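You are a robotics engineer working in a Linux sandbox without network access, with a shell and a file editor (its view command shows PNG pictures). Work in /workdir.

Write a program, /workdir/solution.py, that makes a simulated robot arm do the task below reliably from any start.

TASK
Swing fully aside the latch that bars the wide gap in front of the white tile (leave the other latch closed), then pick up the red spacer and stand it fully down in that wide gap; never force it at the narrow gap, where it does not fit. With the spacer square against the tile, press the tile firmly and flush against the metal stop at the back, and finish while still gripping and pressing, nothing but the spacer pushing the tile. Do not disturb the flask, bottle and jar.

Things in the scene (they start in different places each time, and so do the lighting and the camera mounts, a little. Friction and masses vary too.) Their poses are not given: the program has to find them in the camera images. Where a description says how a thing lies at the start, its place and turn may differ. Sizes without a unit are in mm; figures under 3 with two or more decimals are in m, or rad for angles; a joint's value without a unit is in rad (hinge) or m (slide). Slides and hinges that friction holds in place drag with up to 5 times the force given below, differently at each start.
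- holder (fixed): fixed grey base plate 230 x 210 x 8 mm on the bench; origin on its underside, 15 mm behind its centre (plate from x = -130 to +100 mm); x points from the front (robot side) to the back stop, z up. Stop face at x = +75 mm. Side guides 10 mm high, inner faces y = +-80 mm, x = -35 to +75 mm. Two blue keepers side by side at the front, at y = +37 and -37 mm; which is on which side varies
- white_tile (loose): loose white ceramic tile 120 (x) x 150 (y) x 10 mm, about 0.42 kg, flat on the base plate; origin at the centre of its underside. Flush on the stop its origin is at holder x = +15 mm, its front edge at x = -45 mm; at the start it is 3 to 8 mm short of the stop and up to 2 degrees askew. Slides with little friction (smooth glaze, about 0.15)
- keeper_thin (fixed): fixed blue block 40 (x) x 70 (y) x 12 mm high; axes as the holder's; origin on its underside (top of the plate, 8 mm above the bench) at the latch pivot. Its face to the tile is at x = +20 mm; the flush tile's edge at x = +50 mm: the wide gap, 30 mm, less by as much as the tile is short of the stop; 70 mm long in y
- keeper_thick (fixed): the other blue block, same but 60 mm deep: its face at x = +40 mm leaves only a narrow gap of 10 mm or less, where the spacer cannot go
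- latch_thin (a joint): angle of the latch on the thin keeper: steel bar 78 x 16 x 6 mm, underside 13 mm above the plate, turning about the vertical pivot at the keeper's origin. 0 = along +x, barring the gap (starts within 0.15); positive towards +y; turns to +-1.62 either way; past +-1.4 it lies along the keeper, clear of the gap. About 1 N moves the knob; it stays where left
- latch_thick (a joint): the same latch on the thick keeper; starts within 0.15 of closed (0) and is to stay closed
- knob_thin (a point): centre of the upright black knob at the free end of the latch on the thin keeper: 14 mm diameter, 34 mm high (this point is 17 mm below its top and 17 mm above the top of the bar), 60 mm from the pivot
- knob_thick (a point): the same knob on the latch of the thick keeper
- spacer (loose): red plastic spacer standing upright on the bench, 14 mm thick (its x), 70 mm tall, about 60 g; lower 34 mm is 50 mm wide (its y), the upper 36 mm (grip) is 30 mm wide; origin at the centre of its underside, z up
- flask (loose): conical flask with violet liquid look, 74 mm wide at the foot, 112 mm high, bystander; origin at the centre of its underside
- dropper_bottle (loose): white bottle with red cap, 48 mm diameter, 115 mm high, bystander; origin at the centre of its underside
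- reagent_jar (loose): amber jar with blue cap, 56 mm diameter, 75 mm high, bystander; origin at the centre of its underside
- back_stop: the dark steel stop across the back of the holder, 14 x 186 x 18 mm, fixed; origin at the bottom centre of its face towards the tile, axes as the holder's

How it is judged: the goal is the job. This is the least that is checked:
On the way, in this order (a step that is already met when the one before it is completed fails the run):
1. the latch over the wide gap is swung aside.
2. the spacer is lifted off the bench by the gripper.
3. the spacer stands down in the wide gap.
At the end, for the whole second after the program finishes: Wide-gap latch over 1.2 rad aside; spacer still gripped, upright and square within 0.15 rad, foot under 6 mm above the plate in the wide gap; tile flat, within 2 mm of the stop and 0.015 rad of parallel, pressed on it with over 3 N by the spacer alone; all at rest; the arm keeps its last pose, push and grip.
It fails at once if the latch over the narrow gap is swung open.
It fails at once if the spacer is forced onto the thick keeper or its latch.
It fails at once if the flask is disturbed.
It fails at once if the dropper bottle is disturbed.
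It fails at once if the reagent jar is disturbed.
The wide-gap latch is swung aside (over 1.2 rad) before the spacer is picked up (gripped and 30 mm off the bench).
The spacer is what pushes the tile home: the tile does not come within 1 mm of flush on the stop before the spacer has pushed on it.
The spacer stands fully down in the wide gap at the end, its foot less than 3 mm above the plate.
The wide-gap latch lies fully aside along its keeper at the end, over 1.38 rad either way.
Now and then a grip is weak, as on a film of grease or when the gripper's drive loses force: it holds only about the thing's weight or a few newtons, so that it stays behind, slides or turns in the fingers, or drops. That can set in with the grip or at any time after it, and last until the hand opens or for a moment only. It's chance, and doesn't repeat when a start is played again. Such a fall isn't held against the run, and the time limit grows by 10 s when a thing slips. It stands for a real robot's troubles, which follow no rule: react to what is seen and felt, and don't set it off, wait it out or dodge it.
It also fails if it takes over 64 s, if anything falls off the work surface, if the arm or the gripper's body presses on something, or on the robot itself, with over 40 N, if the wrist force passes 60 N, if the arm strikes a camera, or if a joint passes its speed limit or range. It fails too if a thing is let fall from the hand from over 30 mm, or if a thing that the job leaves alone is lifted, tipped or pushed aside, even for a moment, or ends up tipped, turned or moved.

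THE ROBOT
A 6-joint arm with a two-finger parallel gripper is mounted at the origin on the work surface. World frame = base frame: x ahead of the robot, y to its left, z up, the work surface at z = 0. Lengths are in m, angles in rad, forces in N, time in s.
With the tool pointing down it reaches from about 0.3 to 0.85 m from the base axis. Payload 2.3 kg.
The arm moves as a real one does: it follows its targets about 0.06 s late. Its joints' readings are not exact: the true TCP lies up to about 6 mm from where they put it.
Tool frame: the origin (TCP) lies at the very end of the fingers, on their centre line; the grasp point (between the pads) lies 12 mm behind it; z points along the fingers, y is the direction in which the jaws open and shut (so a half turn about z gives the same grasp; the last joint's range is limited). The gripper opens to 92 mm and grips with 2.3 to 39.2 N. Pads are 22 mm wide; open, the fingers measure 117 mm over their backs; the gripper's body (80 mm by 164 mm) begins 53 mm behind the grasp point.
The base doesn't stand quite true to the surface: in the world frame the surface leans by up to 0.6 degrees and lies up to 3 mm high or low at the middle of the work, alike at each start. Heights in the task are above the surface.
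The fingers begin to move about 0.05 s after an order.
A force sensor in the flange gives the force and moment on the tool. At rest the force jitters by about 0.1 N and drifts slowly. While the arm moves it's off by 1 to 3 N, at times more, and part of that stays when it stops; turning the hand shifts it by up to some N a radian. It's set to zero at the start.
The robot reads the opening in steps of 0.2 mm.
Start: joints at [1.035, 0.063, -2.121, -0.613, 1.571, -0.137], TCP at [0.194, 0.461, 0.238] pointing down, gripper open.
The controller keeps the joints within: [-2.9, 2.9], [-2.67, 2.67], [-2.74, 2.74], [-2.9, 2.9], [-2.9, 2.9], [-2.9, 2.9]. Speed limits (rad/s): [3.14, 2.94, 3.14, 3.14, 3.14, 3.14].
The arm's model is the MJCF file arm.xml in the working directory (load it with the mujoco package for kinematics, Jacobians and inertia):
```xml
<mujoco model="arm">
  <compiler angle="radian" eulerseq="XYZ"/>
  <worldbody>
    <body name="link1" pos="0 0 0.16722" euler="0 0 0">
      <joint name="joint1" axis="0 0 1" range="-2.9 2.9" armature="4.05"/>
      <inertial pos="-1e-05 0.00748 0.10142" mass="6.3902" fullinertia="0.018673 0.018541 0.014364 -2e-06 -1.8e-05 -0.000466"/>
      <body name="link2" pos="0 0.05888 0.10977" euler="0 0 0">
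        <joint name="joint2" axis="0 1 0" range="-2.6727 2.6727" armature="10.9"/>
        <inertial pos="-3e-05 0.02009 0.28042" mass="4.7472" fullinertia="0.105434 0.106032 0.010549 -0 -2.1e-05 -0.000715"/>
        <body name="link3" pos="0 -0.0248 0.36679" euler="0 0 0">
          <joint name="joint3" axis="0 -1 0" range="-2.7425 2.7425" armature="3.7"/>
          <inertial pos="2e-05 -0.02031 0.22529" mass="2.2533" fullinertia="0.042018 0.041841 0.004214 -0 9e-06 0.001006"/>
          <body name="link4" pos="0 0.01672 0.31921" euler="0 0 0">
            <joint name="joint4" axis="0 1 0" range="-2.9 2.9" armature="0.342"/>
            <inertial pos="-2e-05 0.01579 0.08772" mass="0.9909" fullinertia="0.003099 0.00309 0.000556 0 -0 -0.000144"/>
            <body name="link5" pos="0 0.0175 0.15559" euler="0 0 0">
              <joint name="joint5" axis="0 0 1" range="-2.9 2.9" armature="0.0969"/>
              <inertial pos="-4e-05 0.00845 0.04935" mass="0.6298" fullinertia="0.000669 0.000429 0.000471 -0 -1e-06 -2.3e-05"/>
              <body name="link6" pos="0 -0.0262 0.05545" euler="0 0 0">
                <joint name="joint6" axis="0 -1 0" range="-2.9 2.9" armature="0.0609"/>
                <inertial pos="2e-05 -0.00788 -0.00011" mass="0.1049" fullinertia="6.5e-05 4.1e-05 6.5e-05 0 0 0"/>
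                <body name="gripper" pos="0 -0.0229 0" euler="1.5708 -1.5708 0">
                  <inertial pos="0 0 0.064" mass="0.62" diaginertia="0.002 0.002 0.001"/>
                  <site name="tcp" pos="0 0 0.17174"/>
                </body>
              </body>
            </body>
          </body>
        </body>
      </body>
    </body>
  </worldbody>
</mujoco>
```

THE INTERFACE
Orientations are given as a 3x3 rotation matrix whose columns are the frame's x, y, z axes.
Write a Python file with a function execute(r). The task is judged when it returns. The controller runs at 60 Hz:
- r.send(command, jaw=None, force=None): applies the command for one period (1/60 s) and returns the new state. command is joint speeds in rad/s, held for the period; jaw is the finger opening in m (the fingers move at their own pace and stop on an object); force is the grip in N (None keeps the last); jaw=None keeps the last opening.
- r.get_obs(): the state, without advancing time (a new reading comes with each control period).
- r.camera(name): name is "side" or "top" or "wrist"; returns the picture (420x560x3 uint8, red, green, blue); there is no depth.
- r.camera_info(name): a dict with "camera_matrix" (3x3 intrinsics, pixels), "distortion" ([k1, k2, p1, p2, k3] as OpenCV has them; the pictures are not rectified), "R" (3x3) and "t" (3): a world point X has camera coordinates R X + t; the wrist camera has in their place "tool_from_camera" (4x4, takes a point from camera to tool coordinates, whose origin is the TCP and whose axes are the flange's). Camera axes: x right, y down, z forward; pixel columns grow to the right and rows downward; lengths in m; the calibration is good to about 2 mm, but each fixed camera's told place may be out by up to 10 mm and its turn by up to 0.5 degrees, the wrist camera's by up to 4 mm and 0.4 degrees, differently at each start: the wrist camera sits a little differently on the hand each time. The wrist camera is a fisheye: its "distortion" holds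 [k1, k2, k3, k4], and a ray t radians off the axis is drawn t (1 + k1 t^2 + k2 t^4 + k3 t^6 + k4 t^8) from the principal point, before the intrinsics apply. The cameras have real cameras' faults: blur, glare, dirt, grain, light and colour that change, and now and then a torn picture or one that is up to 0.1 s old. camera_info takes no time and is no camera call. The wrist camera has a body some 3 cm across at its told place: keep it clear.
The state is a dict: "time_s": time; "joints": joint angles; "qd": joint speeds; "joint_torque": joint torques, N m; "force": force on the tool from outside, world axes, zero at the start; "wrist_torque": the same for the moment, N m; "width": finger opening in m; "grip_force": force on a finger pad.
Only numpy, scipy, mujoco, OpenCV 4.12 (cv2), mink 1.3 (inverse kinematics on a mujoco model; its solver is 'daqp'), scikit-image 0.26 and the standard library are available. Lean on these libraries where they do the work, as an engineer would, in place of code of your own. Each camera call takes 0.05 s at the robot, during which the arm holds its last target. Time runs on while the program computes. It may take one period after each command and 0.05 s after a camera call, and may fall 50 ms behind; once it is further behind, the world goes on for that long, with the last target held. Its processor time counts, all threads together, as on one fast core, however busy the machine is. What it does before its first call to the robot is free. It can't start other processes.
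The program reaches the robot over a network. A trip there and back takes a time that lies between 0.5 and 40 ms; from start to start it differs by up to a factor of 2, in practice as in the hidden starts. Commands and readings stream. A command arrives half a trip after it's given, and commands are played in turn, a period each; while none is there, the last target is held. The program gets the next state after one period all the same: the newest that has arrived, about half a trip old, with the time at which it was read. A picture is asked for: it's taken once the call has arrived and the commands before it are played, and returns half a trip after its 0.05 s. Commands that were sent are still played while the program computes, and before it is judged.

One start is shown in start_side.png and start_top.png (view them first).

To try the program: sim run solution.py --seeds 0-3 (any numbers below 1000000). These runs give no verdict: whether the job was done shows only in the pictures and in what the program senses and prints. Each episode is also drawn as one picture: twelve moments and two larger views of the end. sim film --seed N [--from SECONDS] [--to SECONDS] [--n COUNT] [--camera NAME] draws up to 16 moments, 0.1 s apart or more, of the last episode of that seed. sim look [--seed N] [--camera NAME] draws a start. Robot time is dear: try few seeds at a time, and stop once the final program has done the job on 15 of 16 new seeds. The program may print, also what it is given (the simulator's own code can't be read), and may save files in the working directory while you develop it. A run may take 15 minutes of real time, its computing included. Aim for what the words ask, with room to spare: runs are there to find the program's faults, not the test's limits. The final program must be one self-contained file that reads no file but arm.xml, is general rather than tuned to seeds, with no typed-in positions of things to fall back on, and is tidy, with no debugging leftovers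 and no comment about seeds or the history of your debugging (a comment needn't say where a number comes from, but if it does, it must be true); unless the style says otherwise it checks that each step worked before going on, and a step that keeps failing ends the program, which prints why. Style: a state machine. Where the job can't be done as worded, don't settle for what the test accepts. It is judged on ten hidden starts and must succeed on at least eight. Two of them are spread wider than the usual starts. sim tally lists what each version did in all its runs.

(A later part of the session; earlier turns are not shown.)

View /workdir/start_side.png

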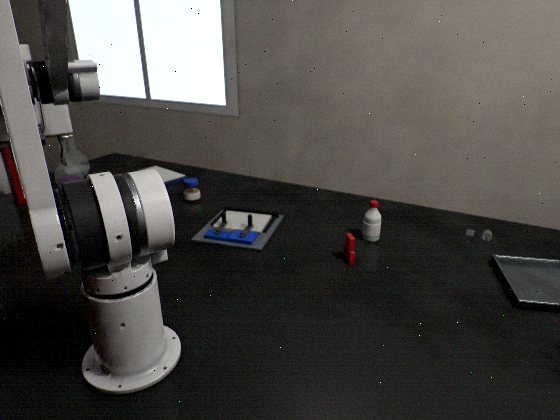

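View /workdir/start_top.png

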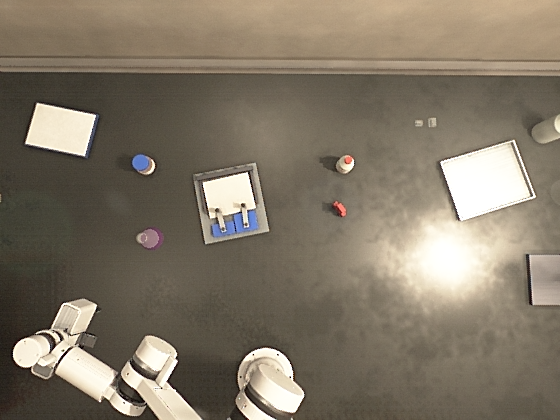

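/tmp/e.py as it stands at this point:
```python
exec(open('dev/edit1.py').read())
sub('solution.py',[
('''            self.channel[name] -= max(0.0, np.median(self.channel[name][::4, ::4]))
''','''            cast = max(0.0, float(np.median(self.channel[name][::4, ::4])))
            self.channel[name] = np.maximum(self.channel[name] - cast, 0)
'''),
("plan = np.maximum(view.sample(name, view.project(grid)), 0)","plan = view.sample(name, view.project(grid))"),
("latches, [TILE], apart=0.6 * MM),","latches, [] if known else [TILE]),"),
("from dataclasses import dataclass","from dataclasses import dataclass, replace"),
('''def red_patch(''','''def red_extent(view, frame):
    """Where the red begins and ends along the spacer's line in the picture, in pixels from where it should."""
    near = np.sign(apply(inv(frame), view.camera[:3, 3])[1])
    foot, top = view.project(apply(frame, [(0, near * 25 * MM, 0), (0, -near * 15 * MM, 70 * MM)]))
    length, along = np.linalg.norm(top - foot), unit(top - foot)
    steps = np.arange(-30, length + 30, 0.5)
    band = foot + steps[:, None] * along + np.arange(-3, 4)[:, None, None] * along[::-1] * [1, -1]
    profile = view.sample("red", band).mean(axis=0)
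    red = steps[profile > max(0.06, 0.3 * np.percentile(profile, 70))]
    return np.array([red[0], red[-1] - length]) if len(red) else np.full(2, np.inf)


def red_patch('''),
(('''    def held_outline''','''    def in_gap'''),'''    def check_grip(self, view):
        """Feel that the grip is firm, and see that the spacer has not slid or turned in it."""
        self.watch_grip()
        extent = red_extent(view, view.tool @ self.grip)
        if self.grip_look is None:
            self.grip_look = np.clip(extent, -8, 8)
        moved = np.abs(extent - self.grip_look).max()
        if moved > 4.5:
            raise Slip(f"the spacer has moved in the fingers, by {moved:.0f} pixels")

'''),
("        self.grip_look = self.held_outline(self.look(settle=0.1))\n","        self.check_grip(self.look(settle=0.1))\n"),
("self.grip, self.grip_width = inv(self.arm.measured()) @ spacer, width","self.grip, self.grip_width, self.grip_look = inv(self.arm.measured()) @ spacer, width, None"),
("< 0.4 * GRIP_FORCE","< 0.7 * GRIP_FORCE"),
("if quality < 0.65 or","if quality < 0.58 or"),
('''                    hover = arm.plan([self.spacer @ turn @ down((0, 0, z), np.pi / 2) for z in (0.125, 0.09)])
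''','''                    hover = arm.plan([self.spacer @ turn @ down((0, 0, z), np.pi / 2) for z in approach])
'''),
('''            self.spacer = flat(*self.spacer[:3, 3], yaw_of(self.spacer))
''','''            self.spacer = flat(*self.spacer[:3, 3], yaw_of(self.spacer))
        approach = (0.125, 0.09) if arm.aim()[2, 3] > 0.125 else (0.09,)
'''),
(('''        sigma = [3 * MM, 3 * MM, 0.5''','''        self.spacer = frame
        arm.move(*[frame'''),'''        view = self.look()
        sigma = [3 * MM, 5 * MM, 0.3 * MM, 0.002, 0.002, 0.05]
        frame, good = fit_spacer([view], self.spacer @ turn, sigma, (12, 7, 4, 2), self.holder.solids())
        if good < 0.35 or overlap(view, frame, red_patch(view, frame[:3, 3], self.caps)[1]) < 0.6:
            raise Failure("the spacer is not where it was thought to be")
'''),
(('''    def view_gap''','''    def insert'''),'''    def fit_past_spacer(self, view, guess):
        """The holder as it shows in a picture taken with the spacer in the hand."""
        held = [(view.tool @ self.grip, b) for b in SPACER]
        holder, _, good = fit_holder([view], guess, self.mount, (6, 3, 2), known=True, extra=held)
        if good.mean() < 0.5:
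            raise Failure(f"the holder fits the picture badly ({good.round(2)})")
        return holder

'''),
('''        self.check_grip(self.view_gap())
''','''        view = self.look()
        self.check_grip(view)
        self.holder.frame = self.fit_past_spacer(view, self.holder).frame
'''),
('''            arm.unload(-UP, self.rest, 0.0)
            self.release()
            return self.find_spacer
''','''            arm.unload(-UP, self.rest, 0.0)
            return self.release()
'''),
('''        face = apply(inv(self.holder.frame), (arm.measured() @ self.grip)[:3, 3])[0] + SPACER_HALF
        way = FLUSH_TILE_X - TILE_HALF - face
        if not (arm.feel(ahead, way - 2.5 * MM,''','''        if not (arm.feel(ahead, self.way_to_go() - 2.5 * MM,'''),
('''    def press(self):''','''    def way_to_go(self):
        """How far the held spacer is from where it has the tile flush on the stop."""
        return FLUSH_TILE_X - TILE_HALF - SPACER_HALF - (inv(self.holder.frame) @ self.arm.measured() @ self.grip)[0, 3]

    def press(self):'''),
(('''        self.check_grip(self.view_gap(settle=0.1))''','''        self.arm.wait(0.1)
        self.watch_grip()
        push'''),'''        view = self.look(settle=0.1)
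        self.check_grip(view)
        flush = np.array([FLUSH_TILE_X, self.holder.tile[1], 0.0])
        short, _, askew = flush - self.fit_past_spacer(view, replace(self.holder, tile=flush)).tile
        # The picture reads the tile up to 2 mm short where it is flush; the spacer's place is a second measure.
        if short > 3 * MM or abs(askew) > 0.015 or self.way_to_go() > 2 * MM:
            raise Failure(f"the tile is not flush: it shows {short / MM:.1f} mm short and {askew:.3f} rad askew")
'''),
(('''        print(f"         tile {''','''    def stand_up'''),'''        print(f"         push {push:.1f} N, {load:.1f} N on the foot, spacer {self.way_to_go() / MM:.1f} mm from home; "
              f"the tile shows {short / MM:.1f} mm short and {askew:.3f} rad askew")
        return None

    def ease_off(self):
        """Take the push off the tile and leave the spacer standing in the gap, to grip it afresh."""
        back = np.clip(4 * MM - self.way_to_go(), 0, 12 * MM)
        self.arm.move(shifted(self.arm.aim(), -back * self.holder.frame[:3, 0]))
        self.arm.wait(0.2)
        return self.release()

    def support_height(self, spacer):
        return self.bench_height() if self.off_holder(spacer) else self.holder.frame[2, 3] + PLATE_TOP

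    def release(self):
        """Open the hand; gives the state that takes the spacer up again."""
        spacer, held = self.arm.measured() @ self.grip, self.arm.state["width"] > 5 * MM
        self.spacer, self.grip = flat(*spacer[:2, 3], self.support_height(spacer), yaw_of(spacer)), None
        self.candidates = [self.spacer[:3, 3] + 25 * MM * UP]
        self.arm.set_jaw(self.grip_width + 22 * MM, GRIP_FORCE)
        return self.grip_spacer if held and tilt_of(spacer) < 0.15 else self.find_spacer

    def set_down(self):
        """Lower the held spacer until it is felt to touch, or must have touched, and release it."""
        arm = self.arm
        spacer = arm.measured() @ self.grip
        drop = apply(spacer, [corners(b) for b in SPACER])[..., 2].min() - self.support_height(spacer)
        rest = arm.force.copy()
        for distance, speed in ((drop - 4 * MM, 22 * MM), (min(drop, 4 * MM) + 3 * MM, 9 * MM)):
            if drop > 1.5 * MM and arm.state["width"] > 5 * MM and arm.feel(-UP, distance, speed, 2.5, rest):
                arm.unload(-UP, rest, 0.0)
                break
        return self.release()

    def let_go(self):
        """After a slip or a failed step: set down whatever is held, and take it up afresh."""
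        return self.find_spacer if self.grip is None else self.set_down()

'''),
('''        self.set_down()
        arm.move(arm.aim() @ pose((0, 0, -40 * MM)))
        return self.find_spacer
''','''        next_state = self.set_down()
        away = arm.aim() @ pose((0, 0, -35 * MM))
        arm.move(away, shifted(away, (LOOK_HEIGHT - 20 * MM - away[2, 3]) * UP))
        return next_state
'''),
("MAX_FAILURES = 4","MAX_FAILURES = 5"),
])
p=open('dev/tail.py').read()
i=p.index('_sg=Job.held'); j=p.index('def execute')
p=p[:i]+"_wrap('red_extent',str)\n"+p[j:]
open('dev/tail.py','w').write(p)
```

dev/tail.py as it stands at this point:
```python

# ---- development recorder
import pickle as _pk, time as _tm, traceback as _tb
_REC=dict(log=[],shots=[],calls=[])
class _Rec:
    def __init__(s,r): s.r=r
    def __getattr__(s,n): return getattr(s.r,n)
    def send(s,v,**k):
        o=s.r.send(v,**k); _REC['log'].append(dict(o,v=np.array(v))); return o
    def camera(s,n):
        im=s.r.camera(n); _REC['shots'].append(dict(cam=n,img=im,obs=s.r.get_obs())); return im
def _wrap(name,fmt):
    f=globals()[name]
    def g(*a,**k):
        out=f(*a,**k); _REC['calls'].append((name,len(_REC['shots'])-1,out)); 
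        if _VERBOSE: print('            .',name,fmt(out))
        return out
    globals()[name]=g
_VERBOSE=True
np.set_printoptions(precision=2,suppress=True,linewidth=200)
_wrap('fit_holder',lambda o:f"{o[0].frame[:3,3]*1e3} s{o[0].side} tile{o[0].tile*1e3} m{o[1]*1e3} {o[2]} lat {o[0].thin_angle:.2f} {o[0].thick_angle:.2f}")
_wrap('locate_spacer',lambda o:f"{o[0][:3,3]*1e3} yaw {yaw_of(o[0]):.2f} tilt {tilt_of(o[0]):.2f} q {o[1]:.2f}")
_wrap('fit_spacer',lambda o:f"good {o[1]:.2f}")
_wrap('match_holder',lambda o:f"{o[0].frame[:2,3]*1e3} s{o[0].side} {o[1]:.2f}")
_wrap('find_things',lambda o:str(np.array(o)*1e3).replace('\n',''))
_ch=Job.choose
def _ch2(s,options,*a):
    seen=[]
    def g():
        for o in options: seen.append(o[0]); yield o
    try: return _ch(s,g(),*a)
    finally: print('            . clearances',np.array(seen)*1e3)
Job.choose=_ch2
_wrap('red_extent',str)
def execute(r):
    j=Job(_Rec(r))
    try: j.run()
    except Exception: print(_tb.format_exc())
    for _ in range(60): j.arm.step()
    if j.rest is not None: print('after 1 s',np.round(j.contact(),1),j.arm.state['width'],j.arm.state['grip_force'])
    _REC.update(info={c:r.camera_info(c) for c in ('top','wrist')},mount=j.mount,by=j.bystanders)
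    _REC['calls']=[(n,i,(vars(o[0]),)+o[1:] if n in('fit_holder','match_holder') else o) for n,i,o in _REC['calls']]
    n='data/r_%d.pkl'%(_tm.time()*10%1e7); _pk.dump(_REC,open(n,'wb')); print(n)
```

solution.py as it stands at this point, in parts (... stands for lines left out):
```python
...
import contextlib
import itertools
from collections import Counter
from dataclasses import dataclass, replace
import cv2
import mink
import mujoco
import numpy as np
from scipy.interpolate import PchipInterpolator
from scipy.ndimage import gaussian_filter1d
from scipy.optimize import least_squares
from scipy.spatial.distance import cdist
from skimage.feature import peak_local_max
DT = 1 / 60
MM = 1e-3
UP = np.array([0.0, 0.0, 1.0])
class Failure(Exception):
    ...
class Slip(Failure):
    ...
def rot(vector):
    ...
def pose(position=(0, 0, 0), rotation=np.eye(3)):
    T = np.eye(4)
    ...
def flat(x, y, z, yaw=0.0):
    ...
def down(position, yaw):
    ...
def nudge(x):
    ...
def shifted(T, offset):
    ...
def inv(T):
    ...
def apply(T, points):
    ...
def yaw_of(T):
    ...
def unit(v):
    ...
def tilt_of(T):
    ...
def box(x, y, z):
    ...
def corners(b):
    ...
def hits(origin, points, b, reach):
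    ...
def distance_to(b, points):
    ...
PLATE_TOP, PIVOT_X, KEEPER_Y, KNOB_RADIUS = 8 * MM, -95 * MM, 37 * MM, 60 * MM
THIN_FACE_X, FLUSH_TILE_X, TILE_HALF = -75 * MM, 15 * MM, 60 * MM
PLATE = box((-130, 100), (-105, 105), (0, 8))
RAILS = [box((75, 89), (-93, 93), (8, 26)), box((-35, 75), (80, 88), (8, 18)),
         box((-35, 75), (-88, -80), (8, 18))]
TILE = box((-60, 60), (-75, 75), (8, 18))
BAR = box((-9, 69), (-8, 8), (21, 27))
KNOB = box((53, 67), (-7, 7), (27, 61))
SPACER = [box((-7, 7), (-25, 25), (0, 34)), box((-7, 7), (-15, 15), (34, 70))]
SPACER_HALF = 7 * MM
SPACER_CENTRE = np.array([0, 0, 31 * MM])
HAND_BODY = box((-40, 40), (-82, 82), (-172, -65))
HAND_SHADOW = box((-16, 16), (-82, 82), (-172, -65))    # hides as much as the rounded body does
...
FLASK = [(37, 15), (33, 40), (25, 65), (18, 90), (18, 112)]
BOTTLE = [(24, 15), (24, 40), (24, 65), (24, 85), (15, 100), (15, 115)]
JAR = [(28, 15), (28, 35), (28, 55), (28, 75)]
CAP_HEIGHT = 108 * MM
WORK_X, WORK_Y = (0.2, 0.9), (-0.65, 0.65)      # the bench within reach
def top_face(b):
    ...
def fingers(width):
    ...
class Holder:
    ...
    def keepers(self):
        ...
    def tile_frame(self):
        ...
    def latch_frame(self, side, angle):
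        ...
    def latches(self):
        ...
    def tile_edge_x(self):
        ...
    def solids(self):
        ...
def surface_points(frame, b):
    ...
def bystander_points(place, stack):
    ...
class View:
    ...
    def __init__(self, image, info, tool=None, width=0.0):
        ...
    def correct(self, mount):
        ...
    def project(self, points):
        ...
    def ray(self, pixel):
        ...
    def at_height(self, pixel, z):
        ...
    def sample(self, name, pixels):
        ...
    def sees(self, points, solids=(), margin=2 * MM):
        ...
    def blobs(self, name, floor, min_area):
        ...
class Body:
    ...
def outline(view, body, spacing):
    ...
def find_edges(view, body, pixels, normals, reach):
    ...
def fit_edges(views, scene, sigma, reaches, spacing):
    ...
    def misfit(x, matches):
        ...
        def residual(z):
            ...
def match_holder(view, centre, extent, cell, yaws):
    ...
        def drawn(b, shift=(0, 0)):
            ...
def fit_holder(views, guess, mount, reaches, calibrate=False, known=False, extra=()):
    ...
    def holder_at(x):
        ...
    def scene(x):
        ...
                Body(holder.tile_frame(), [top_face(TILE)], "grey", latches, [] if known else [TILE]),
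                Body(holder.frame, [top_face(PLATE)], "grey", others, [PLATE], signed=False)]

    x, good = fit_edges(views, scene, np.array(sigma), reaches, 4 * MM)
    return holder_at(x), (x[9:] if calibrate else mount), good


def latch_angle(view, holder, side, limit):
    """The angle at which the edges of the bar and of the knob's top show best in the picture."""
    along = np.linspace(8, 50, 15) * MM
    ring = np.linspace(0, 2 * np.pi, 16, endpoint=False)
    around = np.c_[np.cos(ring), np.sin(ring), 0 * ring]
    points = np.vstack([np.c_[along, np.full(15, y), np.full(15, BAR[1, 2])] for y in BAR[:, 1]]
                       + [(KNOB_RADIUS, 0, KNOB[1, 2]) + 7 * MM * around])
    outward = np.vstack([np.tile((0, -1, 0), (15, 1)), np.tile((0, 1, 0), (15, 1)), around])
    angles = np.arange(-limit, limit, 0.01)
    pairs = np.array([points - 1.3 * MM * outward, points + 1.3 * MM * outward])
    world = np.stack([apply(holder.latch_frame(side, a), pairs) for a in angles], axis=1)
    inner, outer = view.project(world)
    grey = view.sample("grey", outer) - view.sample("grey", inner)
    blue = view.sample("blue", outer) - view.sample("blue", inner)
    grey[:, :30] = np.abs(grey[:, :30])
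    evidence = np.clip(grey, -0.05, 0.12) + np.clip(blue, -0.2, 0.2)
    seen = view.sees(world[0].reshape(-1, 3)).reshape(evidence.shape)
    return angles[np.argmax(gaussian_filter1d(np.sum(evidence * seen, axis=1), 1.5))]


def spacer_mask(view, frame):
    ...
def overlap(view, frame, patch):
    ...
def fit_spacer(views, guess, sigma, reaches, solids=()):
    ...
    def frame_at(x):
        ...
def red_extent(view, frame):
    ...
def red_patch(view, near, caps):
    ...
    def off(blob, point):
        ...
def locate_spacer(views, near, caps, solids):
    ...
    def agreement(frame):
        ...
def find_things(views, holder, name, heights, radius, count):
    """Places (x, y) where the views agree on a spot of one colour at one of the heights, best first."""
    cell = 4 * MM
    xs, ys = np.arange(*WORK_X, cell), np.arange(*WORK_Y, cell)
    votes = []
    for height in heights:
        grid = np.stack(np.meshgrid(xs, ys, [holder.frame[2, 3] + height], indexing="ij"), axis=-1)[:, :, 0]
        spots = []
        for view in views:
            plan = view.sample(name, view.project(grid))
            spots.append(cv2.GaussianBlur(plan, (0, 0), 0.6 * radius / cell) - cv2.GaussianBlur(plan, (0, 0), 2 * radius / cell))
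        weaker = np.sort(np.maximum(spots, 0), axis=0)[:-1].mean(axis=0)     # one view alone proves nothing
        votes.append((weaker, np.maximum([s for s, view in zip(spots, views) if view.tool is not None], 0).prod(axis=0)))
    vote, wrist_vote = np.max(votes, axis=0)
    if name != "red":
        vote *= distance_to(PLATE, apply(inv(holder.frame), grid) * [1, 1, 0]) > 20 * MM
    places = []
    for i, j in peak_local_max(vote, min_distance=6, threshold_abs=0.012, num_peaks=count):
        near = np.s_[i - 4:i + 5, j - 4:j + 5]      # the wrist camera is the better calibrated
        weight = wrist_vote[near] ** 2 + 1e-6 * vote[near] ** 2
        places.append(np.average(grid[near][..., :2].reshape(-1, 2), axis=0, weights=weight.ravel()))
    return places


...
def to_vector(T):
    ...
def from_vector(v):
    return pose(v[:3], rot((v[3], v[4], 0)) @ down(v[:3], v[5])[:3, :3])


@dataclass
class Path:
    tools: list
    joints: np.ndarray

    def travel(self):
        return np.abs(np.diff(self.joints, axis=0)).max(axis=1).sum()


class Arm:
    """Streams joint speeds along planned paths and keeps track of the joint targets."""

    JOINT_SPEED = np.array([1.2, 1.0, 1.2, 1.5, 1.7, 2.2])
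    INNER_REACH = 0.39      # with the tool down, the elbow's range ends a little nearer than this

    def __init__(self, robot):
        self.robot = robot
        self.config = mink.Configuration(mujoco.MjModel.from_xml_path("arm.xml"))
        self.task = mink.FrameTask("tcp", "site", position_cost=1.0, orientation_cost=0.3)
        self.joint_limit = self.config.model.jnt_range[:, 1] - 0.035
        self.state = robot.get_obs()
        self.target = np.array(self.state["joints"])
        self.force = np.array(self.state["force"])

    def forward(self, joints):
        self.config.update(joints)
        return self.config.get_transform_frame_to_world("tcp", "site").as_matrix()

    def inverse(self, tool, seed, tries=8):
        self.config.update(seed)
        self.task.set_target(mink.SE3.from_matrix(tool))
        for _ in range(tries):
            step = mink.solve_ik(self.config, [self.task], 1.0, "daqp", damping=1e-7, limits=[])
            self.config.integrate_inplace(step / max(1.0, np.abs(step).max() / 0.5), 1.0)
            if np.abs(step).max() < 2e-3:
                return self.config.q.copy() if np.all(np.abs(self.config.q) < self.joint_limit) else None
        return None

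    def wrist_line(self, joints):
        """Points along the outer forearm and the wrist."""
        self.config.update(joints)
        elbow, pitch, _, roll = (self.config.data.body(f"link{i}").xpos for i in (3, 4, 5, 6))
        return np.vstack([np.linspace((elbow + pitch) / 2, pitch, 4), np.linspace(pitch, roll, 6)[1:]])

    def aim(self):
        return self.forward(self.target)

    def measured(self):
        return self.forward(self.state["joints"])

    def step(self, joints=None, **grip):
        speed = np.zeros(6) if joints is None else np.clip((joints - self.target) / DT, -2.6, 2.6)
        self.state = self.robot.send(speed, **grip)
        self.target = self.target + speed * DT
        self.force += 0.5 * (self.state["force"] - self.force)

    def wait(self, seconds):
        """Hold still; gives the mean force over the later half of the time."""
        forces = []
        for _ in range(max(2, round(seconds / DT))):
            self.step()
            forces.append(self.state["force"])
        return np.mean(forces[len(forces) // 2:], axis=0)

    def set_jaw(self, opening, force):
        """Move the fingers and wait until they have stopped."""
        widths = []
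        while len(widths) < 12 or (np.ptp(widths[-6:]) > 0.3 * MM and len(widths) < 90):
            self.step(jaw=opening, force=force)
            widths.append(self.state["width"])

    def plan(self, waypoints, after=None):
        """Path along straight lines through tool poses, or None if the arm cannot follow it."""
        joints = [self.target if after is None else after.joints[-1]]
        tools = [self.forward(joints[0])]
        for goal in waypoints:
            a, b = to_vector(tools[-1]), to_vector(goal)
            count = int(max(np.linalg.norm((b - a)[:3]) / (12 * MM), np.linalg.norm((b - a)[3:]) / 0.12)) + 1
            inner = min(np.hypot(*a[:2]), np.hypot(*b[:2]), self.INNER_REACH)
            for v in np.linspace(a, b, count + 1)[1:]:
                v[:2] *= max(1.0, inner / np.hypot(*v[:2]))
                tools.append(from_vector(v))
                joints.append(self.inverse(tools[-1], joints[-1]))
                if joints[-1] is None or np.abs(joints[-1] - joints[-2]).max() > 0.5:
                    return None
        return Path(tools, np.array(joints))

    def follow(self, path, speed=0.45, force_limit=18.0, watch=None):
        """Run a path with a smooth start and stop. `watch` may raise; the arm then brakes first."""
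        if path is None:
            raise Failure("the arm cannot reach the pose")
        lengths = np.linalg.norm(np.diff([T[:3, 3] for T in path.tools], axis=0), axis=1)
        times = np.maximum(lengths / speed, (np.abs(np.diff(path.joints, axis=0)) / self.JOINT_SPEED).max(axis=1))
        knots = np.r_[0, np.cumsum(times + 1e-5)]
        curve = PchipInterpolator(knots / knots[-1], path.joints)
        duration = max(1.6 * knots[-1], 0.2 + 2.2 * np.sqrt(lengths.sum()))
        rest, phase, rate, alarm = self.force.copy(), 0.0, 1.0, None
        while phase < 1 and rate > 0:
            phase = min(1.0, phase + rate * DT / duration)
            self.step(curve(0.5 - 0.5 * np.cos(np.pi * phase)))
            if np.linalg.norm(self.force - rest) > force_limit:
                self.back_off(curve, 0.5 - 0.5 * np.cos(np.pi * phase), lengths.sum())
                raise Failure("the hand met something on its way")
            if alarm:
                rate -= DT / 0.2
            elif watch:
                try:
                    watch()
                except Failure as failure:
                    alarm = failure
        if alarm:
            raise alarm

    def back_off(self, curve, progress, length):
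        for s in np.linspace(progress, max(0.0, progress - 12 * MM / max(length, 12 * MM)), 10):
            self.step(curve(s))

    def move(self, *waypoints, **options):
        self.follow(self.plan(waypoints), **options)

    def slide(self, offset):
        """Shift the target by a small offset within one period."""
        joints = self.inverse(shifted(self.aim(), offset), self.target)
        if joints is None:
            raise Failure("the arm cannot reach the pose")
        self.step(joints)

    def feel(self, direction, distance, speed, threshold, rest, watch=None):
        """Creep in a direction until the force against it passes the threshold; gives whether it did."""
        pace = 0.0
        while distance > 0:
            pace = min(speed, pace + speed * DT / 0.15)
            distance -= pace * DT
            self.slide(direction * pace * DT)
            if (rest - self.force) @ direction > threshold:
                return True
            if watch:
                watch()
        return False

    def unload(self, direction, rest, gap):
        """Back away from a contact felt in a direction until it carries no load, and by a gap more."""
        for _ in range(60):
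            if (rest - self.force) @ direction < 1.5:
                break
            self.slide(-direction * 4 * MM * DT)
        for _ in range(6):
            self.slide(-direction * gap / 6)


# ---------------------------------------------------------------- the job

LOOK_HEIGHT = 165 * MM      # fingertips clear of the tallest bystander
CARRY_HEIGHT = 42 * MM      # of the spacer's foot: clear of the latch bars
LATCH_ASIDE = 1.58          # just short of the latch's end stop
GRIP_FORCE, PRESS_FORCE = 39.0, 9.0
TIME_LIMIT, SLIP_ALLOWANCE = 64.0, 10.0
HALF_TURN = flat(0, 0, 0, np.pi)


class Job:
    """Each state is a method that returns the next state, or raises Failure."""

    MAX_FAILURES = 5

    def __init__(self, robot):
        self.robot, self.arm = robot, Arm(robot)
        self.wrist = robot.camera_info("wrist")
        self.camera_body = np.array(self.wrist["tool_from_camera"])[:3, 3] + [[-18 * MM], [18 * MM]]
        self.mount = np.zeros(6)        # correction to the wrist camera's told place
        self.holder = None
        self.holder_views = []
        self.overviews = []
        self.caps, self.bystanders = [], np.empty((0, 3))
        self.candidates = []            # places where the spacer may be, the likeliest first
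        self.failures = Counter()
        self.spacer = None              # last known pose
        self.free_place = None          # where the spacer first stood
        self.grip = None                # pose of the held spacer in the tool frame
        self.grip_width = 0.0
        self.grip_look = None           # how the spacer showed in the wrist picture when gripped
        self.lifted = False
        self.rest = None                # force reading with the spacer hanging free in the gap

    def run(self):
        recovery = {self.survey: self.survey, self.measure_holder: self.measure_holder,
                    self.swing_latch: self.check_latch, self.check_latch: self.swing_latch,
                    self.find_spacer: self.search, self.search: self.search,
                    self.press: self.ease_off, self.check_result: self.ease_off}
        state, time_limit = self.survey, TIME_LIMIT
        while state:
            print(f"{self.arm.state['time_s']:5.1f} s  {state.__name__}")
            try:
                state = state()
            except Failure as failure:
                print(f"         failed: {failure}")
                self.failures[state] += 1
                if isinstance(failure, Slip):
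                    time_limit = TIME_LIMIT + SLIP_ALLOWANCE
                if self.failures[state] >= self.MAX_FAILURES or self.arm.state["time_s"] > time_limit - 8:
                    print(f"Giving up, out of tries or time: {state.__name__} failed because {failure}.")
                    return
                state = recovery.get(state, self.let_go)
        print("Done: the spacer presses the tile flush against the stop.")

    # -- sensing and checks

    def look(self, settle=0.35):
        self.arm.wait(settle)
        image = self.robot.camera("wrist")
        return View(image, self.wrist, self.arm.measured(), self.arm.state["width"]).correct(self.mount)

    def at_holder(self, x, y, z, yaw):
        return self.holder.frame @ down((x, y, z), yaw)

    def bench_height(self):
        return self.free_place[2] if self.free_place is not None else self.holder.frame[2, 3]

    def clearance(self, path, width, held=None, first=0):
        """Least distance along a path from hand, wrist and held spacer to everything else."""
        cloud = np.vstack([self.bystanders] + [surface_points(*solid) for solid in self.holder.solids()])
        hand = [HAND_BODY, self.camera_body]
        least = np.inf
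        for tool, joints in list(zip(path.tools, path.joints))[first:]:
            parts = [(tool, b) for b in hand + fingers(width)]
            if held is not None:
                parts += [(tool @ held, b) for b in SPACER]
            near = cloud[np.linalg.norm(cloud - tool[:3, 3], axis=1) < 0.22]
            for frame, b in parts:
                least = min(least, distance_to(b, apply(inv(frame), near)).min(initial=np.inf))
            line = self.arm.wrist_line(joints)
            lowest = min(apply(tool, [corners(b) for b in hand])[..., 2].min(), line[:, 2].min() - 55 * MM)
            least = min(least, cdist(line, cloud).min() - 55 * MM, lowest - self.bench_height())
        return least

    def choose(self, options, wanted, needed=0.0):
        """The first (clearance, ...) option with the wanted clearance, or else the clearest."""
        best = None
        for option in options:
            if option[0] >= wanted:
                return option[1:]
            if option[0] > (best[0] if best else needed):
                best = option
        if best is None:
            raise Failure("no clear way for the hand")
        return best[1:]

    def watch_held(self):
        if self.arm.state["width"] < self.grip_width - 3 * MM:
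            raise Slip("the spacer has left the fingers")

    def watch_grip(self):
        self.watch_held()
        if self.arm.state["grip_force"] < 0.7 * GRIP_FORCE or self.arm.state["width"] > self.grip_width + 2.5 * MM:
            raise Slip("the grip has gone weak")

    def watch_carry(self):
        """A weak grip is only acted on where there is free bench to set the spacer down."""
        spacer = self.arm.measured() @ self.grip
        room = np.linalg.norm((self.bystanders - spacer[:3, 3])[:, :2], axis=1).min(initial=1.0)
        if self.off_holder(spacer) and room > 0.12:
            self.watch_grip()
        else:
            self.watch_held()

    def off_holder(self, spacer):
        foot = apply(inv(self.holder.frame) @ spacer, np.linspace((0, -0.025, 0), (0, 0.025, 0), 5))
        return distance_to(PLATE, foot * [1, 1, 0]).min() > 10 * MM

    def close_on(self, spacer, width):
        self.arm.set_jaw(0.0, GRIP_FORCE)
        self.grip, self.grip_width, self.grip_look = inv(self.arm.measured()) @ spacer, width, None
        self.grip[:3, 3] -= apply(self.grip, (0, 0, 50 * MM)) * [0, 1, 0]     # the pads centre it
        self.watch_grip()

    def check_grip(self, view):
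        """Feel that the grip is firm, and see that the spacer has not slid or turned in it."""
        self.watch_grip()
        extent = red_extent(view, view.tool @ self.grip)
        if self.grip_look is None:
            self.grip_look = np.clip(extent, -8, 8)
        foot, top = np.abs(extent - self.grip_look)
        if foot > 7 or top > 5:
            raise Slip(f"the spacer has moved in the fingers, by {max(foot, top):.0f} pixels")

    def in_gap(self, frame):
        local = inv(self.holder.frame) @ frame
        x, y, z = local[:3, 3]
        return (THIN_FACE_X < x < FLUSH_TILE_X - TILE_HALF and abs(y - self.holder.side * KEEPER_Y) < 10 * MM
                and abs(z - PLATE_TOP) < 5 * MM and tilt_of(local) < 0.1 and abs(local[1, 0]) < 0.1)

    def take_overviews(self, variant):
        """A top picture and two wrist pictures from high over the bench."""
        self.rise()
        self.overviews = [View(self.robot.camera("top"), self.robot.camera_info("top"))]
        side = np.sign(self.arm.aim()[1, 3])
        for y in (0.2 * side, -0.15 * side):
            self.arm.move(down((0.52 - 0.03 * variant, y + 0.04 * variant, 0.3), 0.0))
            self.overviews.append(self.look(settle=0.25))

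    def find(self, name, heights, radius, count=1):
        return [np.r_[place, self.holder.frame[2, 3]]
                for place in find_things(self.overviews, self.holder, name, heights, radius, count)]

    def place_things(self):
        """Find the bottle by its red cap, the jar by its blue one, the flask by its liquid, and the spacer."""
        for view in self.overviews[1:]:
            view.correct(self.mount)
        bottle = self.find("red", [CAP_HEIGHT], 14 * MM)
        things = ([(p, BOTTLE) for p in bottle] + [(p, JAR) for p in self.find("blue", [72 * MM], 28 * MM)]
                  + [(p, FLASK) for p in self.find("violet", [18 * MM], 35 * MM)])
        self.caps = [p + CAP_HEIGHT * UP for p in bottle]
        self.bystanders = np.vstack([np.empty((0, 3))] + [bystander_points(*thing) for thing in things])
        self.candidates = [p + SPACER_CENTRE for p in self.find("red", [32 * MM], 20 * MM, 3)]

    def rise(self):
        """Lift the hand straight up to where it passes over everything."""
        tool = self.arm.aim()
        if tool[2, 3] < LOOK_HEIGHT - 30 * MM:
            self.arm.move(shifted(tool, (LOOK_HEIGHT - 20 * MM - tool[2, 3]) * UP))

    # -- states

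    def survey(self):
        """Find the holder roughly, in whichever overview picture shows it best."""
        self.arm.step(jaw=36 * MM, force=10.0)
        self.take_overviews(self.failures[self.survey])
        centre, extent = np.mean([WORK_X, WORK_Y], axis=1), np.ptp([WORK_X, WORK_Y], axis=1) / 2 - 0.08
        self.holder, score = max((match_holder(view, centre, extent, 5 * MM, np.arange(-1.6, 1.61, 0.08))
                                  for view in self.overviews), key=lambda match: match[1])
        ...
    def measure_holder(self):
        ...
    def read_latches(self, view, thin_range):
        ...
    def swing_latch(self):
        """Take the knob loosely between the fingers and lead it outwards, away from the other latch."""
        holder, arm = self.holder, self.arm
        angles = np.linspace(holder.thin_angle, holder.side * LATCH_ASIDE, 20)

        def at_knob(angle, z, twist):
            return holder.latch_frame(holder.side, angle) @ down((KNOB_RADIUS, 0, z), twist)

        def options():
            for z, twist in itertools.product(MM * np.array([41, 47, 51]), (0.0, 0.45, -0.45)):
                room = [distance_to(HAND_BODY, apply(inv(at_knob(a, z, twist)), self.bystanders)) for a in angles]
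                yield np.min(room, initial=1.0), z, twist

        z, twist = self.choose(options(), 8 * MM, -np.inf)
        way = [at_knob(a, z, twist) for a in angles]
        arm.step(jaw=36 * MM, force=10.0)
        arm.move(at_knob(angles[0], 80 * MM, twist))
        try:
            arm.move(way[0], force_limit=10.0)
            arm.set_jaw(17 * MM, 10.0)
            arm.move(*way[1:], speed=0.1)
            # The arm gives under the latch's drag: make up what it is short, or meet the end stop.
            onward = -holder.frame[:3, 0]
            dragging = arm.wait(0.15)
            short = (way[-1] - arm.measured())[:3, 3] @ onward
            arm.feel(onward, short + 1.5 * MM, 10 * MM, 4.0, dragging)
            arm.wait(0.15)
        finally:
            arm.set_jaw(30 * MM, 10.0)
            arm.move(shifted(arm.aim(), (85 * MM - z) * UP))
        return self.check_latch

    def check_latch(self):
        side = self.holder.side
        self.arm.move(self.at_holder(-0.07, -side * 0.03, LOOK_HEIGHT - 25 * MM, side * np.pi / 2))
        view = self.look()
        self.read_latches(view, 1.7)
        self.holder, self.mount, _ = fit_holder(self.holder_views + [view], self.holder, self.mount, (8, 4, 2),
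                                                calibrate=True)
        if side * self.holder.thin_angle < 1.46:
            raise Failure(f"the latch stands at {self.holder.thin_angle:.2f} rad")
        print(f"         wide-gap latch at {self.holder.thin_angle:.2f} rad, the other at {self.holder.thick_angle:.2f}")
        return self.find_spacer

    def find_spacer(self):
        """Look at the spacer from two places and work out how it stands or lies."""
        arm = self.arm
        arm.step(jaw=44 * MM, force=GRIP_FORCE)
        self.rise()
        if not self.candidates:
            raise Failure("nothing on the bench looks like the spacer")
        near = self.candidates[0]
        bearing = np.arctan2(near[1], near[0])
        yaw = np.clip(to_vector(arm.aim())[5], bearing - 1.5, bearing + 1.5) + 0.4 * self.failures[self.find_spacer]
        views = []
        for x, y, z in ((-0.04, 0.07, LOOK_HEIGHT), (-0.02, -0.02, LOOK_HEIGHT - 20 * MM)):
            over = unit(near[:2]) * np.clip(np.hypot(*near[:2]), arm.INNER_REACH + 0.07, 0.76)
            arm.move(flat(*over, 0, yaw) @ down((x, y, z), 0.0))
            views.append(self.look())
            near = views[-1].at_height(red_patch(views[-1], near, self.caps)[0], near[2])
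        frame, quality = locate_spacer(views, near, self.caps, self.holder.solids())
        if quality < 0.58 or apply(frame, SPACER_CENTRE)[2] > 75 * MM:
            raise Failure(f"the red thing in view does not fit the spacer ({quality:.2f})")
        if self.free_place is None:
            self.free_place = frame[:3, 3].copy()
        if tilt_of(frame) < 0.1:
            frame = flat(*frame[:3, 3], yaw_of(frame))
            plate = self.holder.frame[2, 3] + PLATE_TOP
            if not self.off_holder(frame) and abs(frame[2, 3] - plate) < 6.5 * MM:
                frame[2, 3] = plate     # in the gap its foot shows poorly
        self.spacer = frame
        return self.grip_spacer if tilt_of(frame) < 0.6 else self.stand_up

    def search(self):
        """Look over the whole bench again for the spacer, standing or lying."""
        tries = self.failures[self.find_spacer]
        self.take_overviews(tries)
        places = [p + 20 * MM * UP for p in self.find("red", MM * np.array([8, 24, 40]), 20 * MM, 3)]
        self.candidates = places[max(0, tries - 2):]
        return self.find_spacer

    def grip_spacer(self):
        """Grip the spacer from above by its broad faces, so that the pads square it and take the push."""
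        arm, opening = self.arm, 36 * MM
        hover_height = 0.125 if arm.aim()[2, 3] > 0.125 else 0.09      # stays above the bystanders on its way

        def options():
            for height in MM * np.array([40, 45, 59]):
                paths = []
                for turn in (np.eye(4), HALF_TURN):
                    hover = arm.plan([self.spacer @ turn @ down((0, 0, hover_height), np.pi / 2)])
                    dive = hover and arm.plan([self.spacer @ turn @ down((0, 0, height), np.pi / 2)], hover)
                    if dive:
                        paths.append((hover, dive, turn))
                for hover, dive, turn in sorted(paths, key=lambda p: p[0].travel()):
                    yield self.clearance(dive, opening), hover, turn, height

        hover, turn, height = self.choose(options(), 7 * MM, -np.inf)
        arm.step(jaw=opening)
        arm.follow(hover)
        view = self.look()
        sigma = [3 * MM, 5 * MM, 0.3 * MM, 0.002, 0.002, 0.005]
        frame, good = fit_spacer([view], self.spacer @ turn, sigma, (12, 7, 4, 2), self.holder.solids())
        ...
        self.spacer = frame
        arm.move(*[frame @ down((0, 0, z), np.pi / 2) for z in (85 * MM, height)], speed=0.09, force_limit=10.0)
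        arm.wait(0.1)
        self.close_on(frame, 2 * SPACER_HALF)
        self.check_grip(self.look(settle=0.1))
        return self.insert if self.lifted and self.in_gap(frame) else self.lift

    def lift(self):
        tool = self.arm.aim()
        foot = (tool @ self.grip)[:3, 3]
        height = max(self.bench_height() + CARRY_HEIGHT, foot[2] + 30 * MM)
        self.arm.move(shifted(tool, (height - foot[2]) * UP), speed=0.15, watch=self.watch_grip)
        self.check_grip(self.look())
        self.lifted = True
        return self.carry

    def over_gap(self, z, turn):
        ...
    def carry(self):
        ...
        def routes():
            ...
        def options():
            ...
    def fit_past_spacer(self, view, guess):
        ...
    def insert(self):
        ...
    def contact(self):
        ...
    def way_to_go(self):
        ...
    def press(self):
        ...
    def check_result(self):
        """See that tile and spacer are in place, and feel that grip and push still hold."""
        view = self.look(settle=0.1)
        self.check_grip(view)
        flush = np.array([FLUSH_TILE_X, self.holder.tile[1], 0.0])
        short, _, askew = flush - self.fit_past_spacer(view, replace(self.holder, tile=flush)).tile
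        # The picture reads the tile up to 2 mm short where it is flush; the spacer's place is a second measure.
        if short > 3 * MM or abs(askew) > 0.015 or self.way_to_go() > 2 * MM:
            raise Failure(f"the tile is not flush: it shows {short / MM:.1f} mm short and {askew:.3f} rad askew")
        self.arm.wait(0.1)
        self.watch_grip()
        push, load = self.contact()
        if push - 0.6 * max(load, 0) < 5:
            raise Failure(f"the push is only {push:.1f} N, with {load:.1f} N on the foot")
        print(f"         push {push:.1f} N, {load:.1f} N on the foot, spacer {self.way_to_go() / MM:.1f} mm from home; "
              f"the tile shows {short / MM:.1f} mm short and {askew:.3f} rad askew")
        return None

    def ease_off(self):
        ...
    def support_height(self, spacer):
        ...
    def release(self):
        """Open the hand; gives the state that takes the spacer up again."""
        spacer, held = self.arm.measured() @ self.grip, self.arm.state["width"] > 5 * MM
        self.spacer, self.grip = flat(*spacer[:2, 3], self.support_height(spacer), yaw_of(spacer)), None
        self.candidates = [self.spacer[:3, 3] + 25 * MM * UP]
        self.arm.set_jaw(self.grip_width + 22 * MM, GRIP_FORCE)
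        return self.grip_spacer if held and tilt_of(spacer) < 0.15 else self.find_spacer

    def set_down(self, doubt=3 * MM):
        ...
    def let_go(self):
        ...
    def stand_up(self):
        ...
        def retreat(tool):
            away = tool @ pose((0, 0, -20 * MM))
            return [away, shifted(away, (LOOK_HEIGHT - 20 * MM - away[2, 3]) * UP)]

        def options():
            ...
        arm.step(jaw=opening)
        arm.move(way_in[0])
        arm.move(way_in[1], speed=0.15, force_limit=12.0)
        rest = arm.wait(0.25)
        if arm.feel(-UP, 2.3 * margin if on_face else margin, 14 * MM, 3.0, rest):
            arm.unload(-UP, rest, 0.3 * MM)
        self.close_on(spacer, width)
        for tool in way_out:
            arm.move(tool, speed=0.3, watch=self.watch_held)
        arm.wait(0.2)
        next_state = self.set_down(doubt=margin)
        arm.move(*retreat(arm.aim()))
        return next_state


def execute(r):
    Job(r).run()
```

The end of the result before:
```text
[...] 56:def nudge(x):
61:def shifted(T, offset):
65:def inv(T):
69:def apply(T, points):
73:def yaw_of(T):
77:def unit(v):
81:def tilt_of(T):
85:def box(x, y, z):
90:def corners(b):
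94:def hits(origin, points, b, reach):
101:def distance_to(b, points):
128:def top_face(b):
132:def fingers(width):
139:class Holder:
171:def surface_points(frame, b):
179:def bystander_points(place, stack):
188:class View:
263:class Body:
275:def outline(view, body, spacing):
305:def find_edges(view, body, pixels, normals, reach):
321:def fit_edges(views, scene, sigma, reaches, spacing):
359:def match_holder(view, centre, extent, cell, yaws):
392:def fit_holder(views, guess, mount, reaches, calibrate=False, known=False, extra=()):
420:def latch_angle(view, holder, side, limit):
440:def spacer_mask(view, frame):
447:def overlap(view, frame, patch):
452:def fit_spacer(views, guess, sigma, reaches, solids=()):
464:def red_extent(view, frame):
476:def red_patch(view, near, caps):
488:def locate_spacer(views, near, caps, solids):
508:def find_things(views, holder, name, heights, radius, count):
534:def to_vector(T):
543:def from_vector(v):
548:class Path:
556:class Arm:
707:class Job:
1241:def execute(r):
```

```bash
cd /workdir; python - <<'E'
exec(open('dev/edit1.py').read())
sub('solution.py',[
(('''    def rise(self):''','''    # -- states'''),'''    def rise(self):
        """Lift the hand to where it passes over everything; outwards too if the elbow needs it."""
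        tool = self.arm.aim()
        lift = self.bench_height() + CLEAR_HEIGHT - tool[2, 3]
        if lift > 10 * MM:
            outward = unit(tool[:3, 3] * [1, 1, 0])
            paths = (self.arm.plan([shifted(tool, lift * UP + d * outward)]) for d in (0.0, 0.02, 0.05))
            self.arm.follow(next(filter(None, paths), None))

'''),
('''        self.rise()
        self.overviews = [''','''        self.overviews = ['''),
('''        self.take_overviews(tries)''','''        self.rise()
        self.take_overviews(tries)'''),
("LOOK_HEIGHT = 165 * MM      # fingertips clear of the tallest bystander\n","CLEAR_HEIGHT = 145 * MM     # fingertips clear of the tallest bystander\nLOOK_HEIGHT = 165 * MM\n"),
("LOOK_HEIGHT - 25 * MM, side * np.pi / 2))","CLEAR_HEIGHT + 0.02 * tries, side * np.pi / 2))"),
('''        side = self.holder.side
        self.arm.move(self.at_holder(-0.07, -side * 0.03,''','''        """See from above that the latch lies along its keeper; this third view also sharpens the fit."""
        side, tries = self.holder.side, self.failures[self.check_latch]
        self.arm.move(self.at_holder(0.02 * tries - 0.07, -side * 0.03,'''),
("(-0.02, -0.02, LOOK_HEIGHT - 20 * MM)","(-0.02, -0.02, CLEAR_HEIGHT)"),
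("arm.move(flat(*over, 0, yaw)","arm.move(flat(*over, self.bench_height(), yaw)"),
("(LOOK_HEIGHT - 20 * MM - away[2, 3])","(self.bench_height() + CLEAR_HEIGHT - away[2, 3])"),
('''        if self.arm.state["width"] < self.grip_width - 3 * MM:''','''        if self.arm.state["width"] < SPACER_HALF:'''),
('''        if self.arm.state["grip_force"] < 0.7 * GRIP_FORCE or self.arm.state["width"] > self.grip_width + 2.5 * MM:''','''        if self.arm.state["grip_force"] < 0.7 * GRIP_FORCE or abs(self.arm.state["width"] - self.grip_width) > 2.5 * MM:'''),
('self.arm.state["width"] > 5 * MM','self.arm.state["width"] > SPACER_HALF'),
('''        for tool in way_out:
''','''        arm.move(way_out[0], speed=0.15, watch=self.watch_grip)
        for tool in way_out[1:]:
'''),
("def latch_angle(view, holder, side, limit):\n    \"\"\"The angle at which","def latch_angle(view, holder, side, limit):\n    \"\"\"The angle, from closed to `limit` outwards, at which"),
("the edges of the bar and of the knob's top show best in the picture.","the edges of bar and knob show best."),
("np.arange(-limit, limit, 0.01)","side * np.arange(-0.3, limit, 0.01)"),
('''            spots.append(cv2.GaussianBlur(plan, (0, 0), 0.6 * radius / cell) - cv2.GaussianBlur(plan, (0, 0), 2 * radius / cell))
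        weaker = np.sort(np.maximum(spots, 0), axis=0)[:-1].mean(axis=0)     # one view alone proves nothing
        votes.append((weaker, np.maximum([s for s, view in zip(spots, views) if view.tool is not None], 0).prod(axis=0)))
''','''            spot, surround = (cv2.GaussianBlur(plan, (0, 0), k * radius / cell) for k in (0.6, 2.0))
            spots.append(np.maximum(spot - surround, 0))
        weaker = np.sort(spots, axis=0)[:-1].mean(axis=0)     # one view alone proves nothing
        votes.append((weaker, np.prod([s for s, view in zip(spots, views) if view.tool is not None], axis=0)))
'''),
('''        print(f"         wide-gap latch at {self.holder.thin_angle:.2f} rad, the other at {self.holder.thick_angle:.2f}")''','''        print(f"         latch at {self.holder.thin_angle:.2f} rad, the other at {self.holder.thick_angle:.2f} rad")'''),
('''    def lift(self):
''','''    def lift(self):
        """Lift the spacer to carrying height and check that it has come along."""
'''),
('''        def options():
            for height in MM * np.array([40, 45, 59]):''','''        def options():
            for height in MM * np.array([40, 45, 59]):      # a higher grip lifts the hand's body over a bystander'''),
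("        # The picture reads the tile up to 2 mm short where it is flush; the spacer's place is a second measure.\n","        # The picture can read a flush tile as much as 2 mm short; the spacer's place is a second measure.\n"),
("self.choose(","clearest("),
(('''    def choose(''','''    def watch_held'''),''),
('''class Job:''','''def clearest(options, wanted, needed=0.0):
    """Of options (clearance, *details): the first with the wanted clearance, or else the clearest."""
    best = None
    for option in options:
        if option[0] >= wanted:
            return option[1:]
        if option[0] > (best[0] if best else needed):
            best = option
    if best is None:
        raise Failure("no clear way for the hand")
    return best[1:]


class Job:'''),
('''    """Each state is a method that returns the next state, or raises Failure."""''','''    """The state machine. Each state is a method that returns the next state, or raises Failure.

    survey > measure_holder > swing_latch > check_latch > find_spacer > grip_spacer > lift
    > carry > insert > press > check_result; and to recover: let_go, ease_off, search, stand_up.
    """'''),
])
import re
p=open('solution.py').read()
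a=p.index("    # -- sensing and checks"); b=p.index("\ndef execute")
body=re.sub(r"    # -- .*\n\n","",p[a:b])
M={re.match(r"    def (\w+)",m).group(1):m.rstrip()+"\n\n" for m in re.split(r"(?m)^(?=    def )",body) if m.strip()}
G=[("states","survey measure_holder swing_latch check_latch find_spacer grip_spacer lift carry insert press check_result"),
("recovery states","let_go ease_off search stand_up"),
("looking","look take_overviews find place_things read_latches fit_past_spacer"),
("places and room","at_holder bench_height support_height over_gap in_gap off_holder way_to_go clearance rise"),
("holding the spacer","close_on watch_held watch_grip watch_carry check_grip contact set_down release")]
out="".join(f"    # -- {t}\n\n"+"".join(M.pop(n) for n in ns.split()) for t,ns in G); assert not M,M.keys()
open('solution.py','w').write(p[:a]+out+p[b:])
t=open('dev/tail.py').read()
i=t.index("_ch=Job.choose"); j=t.index("_wrap('red_extent'")
t=t[:i]+'''_ch=clearest
def clearest(options,*a):
    seen=[]
    def g():
        for o in options: seen.append(o[0]); yield o
    try: return _ch(g(),*a)
    finally: print('            . clearances',np.array(seen)*1e3)
'''+t[j:]
open('dev/tail.py','w').write(t)
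E
awk 'length>120{print FNR": "length}' solution.py; python -m pyflakes solution.py 2>&1 | head; sim run solution.py --seeds 100-107
```

```text
seed 100: ran (37.38 s, 0.85 s of it while the program computed)
  peaks (forces smoothed over 0.04 s; joint_speed as a share of its limit): {'wrist_N': 13.25, 'joint_speed': 0.68}
  printed:
      0.0 s  survey
      3.8 s  measure_holder
      7.6 s  swing_latch
     13.2 s  check_latch
             latch at 1.60 rad, the other at -0.13 rad
     14.6 s  find_spacer
     18.0 s  grip_spacer
     21.1 s  lift
     22.2 s  carry
             failed: the spacer has moved in the fingers, by 8 pixels
     24.9 s  let_go
     27.5 s  grip_spacer
     30.1 s  insert
     32.5 s  press
     35.8 s  check_result
             push 8.7 N, 2.2 N on the foot, spacer -0.4 mm from home; the tile shows 1.6 mm short and 0.004 rad askew
    Done: the spacer presses the tile flush against the stop.
seed 101: ran (38.58 s, 0.83 s of it while the program computed)
  peaks (forces smoothed over 0.04 s; joint_speed as a share of its limit): {'wrist_N': 9.02, 'joint_speed': 0.68}
  printed:
      0.0 s  survey
      3.8 s  measure_holder
      7.6 s  swing_latch
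     13.2 s  check_latch
             latch at -1.58 rad, the other at -0.04 rad
     14.6 s  find_spacer
     17.8 s  grip_spacer
     21.0 s  lift
     22.1 s  carry
     24.8 s  insert
             failed: the grip has gone weak
     27.2 s  let_go
     28.7 s  grip_spacer
     31.2 s  insert
     33.7 s  press
     37.0 s  check_result
             push 9.0 N, 3.1 N on the foot, spacer -1.1 mm from home; the tile shows 0.4 mm short and -0.002 rad askew
    Done: the spacer presses the tile flush against the stop.
seed 102: ran (56.94 s, 1.09 s of it while the program computed)
  peaks (forces smoothed over 0.04 s; joint_speed as a share of its limit): {'wrist_N': 10.77, 'joint_speed': 0.68}
  printed:
      0.0 s  survey
      3.8 s  measure_holder
      7.8 s  swing_latch
     13.3 s  check_latch
             latch at -1.58 rad, the other at -0.12 rad
     14.7 s  find_spacer
     18.2 s  grip_spacer
     21.8 s  lift
     22.9 s  carry
             failed: the spacer has moved in the fingers, by 16 pixels
     25.6 s  let_go
     28.4 s  grip_spacer
             failed: the spacer is not where it was thought to be
     29.5 s  let_go
     29.5 s  find_spacer
             failed: the red thing in view does not fit the spacer (0.44)
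     32.8 s  search
     36.2 s  find_spacer
             failed: the red thing in view does not fit the spacer (0.56)
     39.2 s  search
     42.6 s  find_spacer
             failed: the red thing in view does not fit the spacer (0.50)
     45.7 s  search
     49.0 s  find_spacer
             failed: the red thing in view does not fit the spacer (0.33)
     52.2 s  search
     55.6 s  find_spacer
             failed: nothing on the bench looks like the spacer
    Giving up, out of tries or time: find_spacer failed because nothing on the bench looks like the spacer.
seed 103: ran (32.13 s, 0.83 s of it while the program computed)
  peaks (forces smoothed over 0.04 s; joint_speed as a share of its limit): {'wrist_N': 8.92, 'joint_speed': 0.68}
  printed:
      0.0 s  survey
      3.8 s  measure_holder
      7.4 s  swing_latch
     13.0 s  check_latch
             latch at 1.61 rad, the other at 0.05 rad
     14.4 s  find_spacer
     17.5 s  grip_spacer
     21.3 s  lift
     22.4 s  carry
     24.9 s  insert
     28.1 s  press
     30.6 s  check_result
             push 9.0 N, 2.8 N on the foot, spacer -0.3 mm from home; the tile shows 0.3 mm short and 0.001 rad askew
    Done: the spacer presses the tile flush against the stop.
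seed 104: ran (33.77 s, 0.79 s of it while the program computed)
  peaks (forces smoothed over 0.04 s; joint_speed as a share of its limit): {'wrist_N': 9.04, 'joint_speed': 0.68}
  printed:
      0.0 s  survey
      3.8 s  measure_holder
      7.5 s  swing_latch
     13.1 s  check_latch
             latch at 1.62 rad, the other at 0.07 rad
     14.5 s  find_spacer
     17.9 s  grip_spacer
     21.1 s  lift
     22.1 s  carry
     25.6 s  insert
     29.0 s  press
     32.2 s  check_result
             push 8.9 N, 1.9 N on the foot, spacer -0.2 mm from home; the tile shows 1.5 mm short and 0.006 rad askew
    Done: the spacer presses the tile flush against the stop.
seed 105: ran (32.79 s, 0.78 s of it while the program computed)
  peaks (forces smoothed over 0.04 s; joint_speed as a share of its limit): {'wrist_N': 8.87, 'joint_speed': 0.68}
  printed:
      0.0 s  survey
      3.8 s  measure_holder
      7.6 s  swing_latch
     13.1 s  check_latch
             latch at -1.59 rad, the other at 0.04 rad
     14.5 s  find_spacer
     17.9 s  grip_spacer
     21.0 s  lift
     22.1 s  carry
     25.1 s  insert
     28.5 s  press
     31.2 s  check_result
             push 9.0 N, 2.3 N on the foot, spacer -0.2 mm from home; the tile shows 0.9 mm short and -0.002 rad askew
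    Done: the spacer presses the tile flush against the stop.
seed 106: ran (32.52 s, 0.76 s of it while the program computed)
  peaks (forces smoothed over 0.04 s; joint_speed as a share of its limit): {'wrist_N': 9.11, 'joint_speed': 0.68}
  printed:
      0.0 s  survey
      3.8 s  measure_holder
      7.3 s  swing_latch
     12.9 s  check_latch
             latch at 1.61 rad, the other at 0.16 rad
     14.3 s  find_spacer
     17.4 s  grip_spacer
     21.0 s  lift
     22.1 s  carry
     24.8 s  insert
     28.1 s  press
     31.0 s  check_result
             push 9.0 N, 2.8 N on the foot, spacer -0.3 mm from home; the tile shows 0.2 mm short and -0.000 rad askew
    Done: the spacer presses the tile flush against the stop.
seed 107: ran (53.03 s, 0.98 s of it while the program computed)
  peaks (forces smoothed over 0.04 s; joint_speed as a share of its limit): {'wrist_N': 8.36, 'joint_speed': 0.68}
  printed:
      0.0 s  survey
      3.8 s  measure_holder
      7.4 s  swing_latch
     12.9 s  check_latch
             latch at -1.58 rad, the other at -0.04 rad
     14.3 s  find_spacer
     17.5 s  grip_spacer
     20.8 s  lift
     21.9 s  carry
     24.6 s  insert
             failed: the spacer has moved in the fingers, by 13 pixels
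     24.9 s  let_go
     27.6 s  grip_spacer
             failed: the spacer is not where it was thought to be
     28.6 s  let_go
     28.6 s  find_spacer
             failed: the red thing in view does not fit the spacer (0.50)
     31.9 s  search
     35.3 s  find_spacer
     39.1 s  grip_spacer
             failed: the spacer has moved in the fingers, by 10 pixels
     42.8 s  let_go
     43.3 s  grip_spacer
     45.9 s  insert
     48.4 s  press
     51.5 s  check_result
             push 8.9 N, 2.0 N on the foot, spacer -0.2 mm from home; the tile shows 1.4 mm short and -0.002 rad askew
    Done: the spacer presses the tile flush against the stop.
seed 100 drawn, picture: /workdir/pics/film_32_100.png
seed 101 drawn, picture: /workdir/pics/film_32_101.png
seed 102 drawn, picture: /workdir/pics/film_32_102.png
seed 103 drawn, picture: /workdir/pics/film_32_103.png
seed 104 drawn, picture: /workdir/pics/film_32_104.png
seed 105 drawn, picture: /workdir/pics/film_32_105.png
seed 106 drawn, picture: /workdir/pics/film_32_106.png
seed 107 drawn, picture: /workdir/pics/film_32_107.png
8 run
```

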